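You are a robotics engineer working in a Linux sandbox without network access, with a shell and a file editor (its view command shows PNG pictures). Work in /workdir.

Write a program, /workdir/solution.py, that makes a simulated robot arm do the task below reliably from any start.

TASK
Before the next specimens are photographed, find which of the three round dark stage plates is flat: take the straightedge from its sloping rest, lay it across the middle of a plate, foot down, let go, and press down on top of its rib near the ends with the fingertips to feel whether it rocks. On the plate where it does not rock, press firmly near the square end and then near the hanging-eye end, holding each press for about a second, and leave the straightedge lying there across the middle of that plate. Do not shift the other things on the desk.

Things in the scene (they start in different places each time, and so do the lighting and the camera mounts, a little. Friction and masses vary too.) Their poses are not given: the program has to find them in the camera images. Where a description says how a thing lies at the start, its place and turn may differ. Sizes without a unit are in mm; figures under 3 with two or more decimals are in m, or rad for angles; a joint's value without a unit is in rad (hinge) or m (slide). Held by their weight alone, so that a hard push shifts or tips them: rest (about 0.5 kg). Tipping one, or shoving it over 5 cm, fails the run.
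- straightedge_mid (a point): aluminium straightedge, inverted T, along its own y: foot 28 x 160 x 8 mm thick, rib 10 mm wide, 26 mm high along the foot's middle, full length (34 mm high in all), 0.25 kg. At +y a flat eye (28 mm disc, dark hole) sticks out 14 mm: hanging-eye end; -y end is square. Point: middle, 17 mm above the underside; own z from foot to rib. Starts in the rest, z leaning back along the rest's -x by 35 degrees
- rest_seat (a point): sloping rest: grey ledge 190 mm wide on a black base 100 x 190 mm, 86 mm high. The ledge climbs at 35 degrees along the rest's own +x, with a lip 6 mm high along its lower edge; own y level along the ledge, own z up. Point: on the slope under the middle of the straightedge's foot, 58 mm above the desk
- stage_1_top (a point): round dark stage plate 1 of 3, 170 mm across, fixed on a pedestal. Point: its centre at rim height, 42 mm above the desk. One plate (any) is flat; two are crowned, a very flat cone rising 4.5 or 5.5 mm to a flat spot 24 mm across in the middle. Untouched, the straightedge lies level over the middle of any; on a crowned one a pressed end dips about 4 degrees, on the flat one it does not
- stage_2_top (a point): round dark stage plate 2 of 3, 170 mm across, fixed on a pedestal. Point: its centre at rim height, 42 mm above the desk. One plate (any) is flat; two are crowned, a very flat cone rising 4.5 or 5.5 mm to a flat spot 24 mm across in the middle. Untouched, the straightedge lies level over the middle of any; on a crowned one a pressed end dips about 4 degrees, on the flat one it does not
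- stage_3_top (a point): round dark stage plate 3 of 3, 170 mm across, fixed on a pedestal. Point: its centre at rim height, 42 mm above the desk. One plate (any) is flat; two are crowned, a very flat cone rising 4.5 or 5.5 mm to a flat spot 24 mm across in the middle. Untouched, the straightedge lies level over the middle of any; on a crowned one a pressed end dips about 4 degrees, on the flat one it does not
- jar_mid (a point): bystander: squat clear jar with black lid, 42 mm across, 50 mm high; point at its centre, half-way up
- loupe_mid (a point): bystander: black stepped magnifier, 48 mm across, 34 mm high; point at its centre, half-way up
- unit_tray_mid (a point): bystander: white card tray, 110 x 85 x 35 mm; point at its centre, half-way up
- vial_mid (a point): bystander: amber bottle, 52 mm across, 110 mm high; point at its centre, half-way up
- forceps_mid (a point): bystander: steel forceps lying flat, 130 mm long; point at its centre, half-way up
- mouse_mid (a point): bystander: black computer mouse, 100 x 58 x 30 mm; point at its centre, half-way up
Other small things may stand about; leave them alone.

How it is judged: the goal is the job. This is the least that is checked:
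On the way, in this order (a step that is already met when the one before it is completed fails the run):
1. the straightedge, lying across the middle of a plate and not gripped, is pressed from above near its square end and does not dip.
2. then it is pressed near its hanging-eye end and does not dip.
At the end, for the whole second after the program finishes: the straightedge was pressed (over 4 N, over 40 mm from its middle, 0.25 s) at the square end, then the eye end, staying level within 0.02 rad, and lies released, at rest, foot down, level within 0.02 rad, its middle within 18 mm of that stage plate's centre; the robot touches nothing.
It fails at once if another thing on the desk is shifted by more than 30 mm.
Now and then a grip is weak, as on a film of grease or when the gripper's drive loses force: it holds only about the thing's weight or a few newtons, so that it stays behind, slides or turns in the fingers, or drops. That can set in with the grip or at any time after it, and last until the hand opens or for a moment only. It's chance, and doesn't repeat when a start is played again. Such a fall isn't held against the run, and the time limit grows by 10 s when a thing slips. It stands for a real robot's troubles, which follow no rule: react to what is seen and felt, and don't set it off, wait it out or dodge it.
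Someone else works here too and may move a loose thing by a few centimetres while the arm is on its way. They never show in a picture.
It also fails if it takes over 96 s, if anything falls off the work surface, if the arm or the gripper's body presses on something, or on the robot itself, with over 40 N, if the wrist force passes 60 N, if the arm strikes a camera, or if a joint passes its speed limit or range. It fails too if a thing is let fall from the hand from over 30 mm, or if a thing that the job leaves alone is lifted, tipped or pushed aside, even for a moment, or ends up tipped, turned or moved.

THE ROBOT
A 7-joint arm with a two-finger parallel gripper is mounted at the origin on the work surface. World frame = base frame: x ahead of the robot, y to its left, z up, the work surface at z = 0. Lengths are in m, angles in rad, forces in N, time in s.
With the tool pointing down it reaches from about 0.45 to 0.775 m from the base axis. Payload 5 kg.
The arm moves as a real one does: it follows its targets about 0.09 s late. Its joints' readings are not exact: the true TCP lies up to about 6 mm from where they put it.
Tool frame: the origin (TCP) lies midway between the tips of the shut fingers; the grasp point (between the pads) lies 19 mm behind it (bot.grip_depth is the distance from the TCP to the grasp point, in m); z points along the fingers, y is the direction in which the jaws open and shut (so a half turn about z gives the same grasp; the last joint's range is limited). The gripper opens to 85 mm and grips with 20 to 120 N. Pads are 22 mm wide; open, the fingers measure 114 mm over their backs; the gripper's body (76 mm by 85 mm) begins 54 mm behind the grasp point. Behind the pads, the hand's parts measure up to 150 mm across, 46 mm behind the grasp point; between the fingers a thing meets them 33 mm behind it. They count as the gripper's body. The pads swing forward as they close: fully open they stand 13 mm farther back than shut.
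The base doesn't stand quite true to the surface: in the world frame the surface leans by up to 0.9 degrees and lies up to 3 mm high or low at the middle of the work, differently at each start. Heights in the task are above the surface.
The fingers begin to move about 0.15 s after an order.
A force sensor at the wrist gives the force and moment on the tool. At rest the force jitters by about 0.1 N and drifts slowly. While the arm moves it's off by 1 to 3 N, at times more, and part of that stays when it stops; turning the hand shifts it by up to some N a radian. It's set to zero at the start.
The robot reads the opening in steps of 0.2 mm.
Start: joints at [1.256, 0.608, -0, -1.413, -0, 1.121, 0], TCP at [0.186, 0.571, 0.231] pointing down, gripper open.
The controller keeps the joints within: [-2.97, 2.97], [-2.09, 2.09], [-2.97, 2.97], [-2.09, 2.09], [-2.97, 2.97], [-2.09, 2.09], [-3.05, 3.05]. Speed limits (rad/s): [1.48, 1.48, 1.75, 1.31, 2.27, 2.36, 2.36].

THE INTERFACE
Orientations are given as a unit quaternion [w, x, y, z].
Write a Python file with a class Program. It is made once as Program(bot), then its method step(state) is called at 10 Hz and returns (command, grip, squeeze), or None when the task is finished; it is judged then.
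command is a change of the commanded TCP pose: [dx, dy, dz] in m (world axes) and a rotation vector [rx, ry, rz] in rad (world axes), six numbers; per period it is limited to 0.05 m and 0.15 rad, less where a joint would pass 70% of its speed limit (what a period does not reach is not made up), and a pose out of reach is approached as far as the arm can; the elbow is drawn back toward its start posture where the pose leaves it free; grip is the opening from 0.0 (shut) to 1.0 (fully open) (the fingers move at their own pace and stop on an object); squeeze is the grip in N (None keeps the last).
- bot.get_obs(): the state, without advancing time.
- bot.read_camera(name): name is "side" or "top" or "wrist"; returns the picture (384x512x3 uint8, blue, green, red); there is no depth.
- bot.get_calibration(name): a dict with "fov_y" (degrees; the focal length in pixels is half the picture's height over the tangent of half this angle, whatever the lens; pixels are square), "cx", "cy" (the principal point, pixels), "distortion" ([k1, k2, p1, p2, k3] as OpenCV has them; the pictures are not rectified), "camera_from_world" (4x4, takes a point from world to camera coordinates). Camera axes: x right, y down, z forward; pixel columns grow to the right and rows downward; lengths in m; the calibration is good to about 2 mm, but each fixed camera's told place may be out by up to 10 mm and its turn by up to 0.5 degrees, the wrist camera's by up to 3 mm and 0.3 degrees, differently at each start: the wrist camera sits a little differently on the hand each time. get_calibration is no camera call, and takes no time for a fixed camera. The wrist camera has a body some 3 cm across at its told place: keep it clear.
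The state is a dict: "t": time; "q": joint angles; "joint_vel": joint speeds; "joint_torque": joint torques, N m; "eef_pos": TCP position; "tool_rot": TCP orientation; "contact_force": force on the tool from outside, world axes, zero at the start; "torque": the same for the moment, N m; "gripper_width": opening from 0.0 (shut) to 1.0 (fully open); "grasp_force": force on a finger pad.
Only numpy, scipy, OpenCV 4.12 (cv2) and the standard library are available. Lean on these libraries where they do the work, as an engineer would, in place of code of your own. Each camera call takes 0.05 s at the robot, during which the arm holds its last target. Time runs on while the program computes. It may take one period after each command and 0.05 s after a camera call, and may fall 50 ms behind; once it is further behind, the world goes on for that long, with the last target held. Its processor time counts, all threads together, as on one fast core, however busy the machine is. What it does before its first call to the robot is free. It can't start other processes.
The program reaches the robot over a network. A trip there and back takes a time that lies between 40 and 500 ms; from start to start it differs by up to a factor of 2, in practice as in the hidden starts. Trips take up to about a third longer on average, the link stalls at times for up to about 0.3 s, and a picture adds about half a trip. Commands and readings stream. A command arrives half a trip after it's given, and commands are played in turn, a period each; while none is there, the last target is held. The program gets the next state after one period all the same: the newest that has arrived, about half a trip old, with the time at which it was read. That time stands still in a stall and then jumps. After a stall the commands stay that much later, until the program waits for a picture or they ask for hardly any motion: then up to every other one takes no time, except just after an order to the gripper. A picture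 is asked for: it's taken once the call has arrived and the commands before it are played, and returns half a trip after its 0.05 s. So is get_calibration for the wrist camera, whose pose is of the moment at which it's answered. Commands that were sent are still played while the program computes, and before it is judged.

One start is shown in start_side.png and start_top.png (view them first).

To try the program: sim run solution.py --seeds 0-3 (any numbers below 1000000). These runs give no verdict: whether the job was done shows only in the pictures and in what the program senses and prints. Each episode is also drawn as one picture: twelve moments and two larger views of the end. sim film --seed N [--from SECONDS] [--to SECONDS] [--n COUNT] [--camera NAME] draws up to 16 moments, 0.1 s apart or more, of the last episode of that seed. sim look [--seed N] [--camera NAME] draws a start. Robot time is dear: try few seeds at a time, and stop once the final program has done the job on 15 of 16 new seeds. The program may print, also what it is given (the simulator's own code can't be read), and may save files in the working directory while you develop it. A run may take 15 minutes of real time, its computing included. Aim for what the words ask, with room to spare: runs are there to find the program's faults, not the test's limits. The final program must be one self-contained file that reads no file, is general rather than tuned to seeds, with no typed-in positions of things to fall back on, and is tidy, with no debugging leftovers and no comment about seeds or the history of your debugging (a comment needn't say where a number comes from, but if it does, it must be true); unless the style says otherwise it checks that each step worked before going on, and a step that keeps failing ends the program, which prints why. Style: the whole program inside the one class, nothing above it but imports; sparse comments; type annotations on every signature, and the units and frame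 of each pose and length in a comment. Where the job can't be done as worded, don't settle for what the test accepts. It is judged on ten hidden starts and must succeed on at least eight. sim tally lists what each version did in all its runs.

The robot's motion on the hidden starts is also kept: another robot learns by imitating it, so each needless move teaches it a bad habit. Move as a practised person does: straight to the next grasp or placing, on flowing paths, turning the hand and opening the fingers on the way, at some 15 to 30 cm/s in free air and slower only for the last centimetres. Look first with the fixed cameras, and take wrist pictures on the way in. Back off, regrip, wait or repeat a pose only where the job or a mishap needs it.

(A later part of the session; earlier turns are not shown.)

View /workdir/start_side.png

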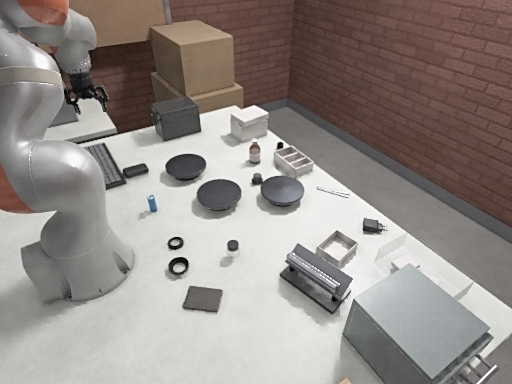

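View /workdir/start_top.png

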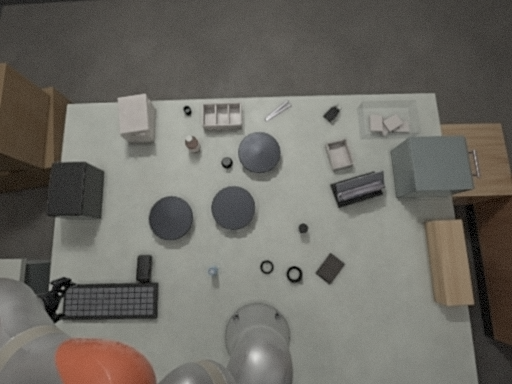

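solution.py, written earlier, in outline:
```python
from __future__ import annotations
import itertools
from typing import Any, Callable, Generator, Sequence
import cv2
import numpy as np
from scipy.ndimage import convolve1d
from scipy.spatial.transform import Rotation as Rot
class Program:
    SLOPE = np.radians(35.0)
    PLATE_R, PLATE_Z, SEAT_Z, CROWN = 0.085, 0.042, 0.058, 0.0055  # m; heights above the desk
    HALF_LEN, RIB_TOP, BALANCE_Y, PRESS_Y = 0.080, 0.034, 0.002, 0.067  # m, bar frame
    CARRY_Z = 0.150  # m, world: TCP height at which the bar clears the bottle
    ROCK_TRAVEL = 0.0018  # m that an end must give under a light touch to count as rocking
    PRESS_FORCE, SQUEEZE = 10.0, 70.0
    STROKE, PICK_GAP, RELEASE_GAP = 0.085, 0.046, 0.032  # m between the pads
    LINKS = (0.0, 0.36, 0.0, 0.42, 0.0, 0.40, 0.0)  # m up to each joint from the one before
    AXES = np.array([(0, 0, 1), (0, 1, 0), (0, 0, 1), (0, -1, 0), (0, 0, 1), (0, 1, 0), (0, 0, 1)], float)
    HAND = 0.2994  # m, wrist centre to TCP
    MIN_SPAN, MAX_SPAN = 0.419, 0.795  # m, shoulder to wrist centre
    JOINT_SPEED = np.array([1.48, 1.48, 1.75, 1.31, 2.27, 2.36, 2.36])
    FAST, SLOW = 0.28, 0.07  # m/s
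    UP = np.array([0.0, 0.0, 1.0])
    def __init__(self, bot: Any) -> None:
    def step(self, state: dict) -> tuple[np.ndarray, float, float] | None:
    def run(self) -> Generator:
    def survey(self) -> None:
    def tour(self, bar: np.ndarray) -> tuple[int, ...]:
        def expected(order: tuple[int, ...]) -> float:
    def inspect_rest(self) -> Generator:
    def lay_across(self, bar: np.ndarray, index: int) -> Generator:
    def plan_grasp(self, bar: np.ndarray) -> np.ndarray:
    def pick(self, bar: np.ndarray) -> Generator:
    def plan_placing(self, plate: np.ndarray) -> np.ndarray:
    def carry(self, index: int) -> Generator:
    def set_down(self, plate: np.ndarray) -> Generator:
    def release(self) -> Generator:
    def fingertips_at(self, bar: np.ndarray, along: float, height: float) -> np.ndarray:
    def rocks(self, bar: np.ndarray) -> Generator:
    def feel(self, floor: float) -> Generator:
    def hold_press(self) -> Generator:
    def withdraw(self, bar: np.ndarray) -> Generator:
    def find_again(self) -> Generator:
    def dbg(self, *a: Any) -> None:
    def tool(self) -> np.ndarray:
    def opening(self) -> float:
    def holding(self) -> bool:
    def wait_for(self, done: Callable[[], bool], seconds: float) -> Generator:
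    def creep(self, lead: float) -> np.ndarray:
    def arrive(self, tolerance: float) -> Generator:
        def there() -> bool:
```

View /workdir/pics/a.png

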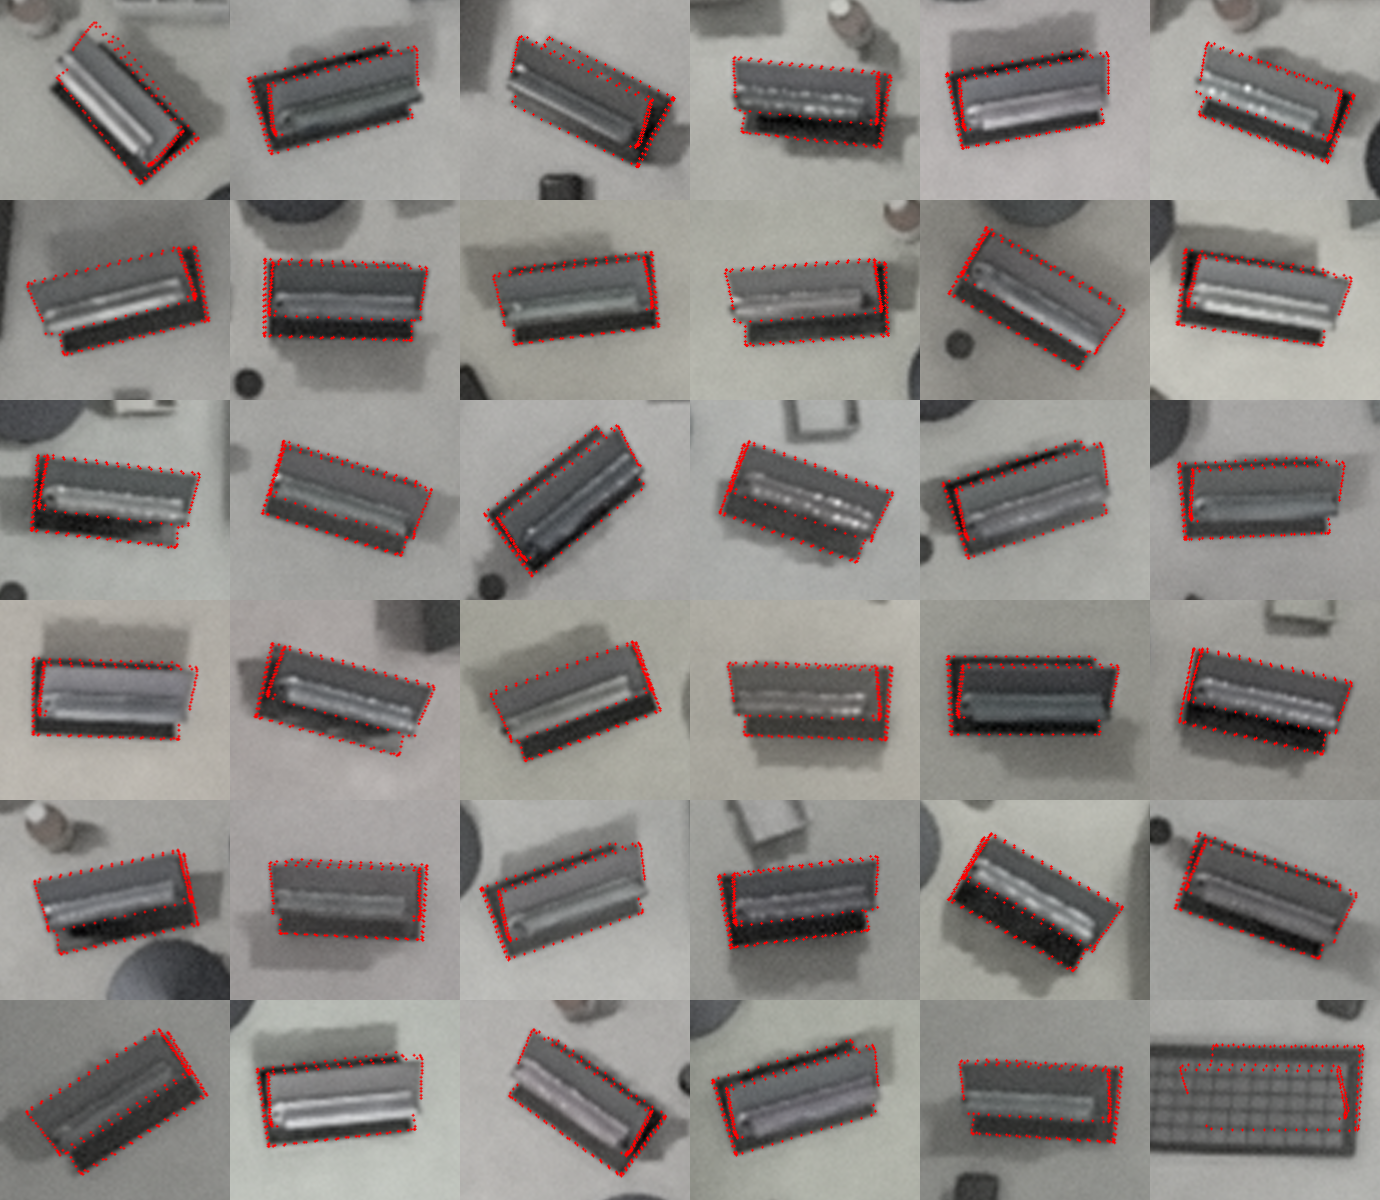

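```bash
cd /workdir; cat > dev/t2.py <<'E'
import sys,pickle,time; sys.path.insert(0,'.')
from solution import *
np.set_printoptions(precision=2,suppress=True,linewidth=200)
P=Program.__new__(Program);P.build_models();lay=pickle.load(open('data/layout.pkl','rb'))
res={}
for i in range(36):
    d=pickle.load(open(f'data/s{i}.pkl','rb'))
    v,w=[P.make_view(d[n],d[n+'_c'],d[n+'_c']['camera_from_world']) for n in('top','side')]
    plan,grid=P.plan_view(v,.04);r,pl=lay[i];c=r[:3,3]
    if i==35:
        u=P.project(v,np.eye(4),grid);c=grid.reshape(-1,3)[np.linalg.norm(u-(187,168),axis=2).argmin()]
        cv2.imwrite('pics/a.png',np.hstack([cv2.resize(d['top'][120:220,140:240],None,fx=5,fy=5,interpolation=2),cv2.resize(d['side'][110:210,190:290],None,fx=5,fy=5,interpolation=2)]))
    rim = np.array([(s * 10, t) for s in (-1, 1) for t in np.linspace(-15, 15, 6)]+ [(t, s * 19) for s in (-1, 1) for t in np.linspace(-6, 6, 4)])
    outward = np.sign(rim) * (np.abs(rim) == (10, 19));yaws = np.radians(np.arange(-90, 90, 10));turns = [P.pose(rotvec=(0, 0, yaw))[:2, :2].T for yaw in yaws]
    for name,(pp,m) in dict(base=(plan,3),er3=(cv2.erode(plan,np.ones((3,3))),3.5),er5=(cv2.erode(plan,np.ones((5,5))),4),op7=(cv2.morphologyEx(plan,cv2.MORPH_OPEN,np.ones((7,7))),3),op9=(cv2.morphologyEx(plan,cv2.MORPH_OPEN,cv2.getStructuringElement(2,(11,11))),2.5)).items():
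        fit=np.array([P.dark_shape(pp,rim@t,outward@t,m) for t in turns]).max(0)
        for p in pl: fit[np.linalg.norm(grid-p[:3,3],axis=2)<.12]=-1
        cs=P.peaks(fit,grid,10,.05);k=[j for j,x in enumerate(cs) if np.linalg.norm((grid[x]-c)[:2])<.035]
        res.setdefault(name,[]).append((k[0],fit[cs[k[0]]]) if k else (99,0))
for k,x in res.items(): print(k,[a for a,b in x],np.sort([b for a,b in x])[:5])
E
python3 dev/t2.py
```

View /workdir/pics/a.png

```text
base [6, 0, 0, 0, 0, 0, 0, 0, 0, 0, 0, 0, 0, 0, 0, 0, 0, 0, 0, 0, 0, 0, 0, 0, 0, 0, 0, 0, 0, 0, 0, 99, 0, 0, 0, 9] [0.   0.49 0.6  0.74 0.76]
er3 [0, 0, 0, 0, 0, 4, 2, 0, 0, 0, 1, 0, 0, 0, 0, 0, 0, 0, 0, 0, 0, 0, 0, 0, 0, 0, 0, 0, 0, 0, 0, 0, 0, 0, 0, 2] [0.62 0.78 0.78 0.8  0.9 ]
er5 [1, 1, 0, 4, 0, 5, 3, 0, 0, 0, 2, 1, 0, 0, 0, 0, 0, 0, 0, 0, 0, 0, 0, 1, 1, 0, 0, 2, 3, 1, 0, 0, 1, 1, 0, 99] [0.   0.73 0.76 0.81 0.82]
op7 [0, 0, 0, 0, 0, 0, 0, 0, 0, 0, 0, 0, 0, 0, 0, 0, 0, 0, 0, 0, 0, 0, 0, 0, 0, 0, 0, 0, 0, 0, 0, 0, 0, 0, 0, 6] [0.5  0.8  0.83 0.85 0.87]
op9 [0, 0, 0, 0, 0, 0, 0, 0, 0, 0, 0, 0, 0, 0, 0, 0, 0, 0, 0, 0, 0, 0, 0, 0, 0, 0, 0, 0, 0, 0, 0, 0, 0, 0, 0, 3] [0.52 0.76 0.78 0.8  0.86]
```

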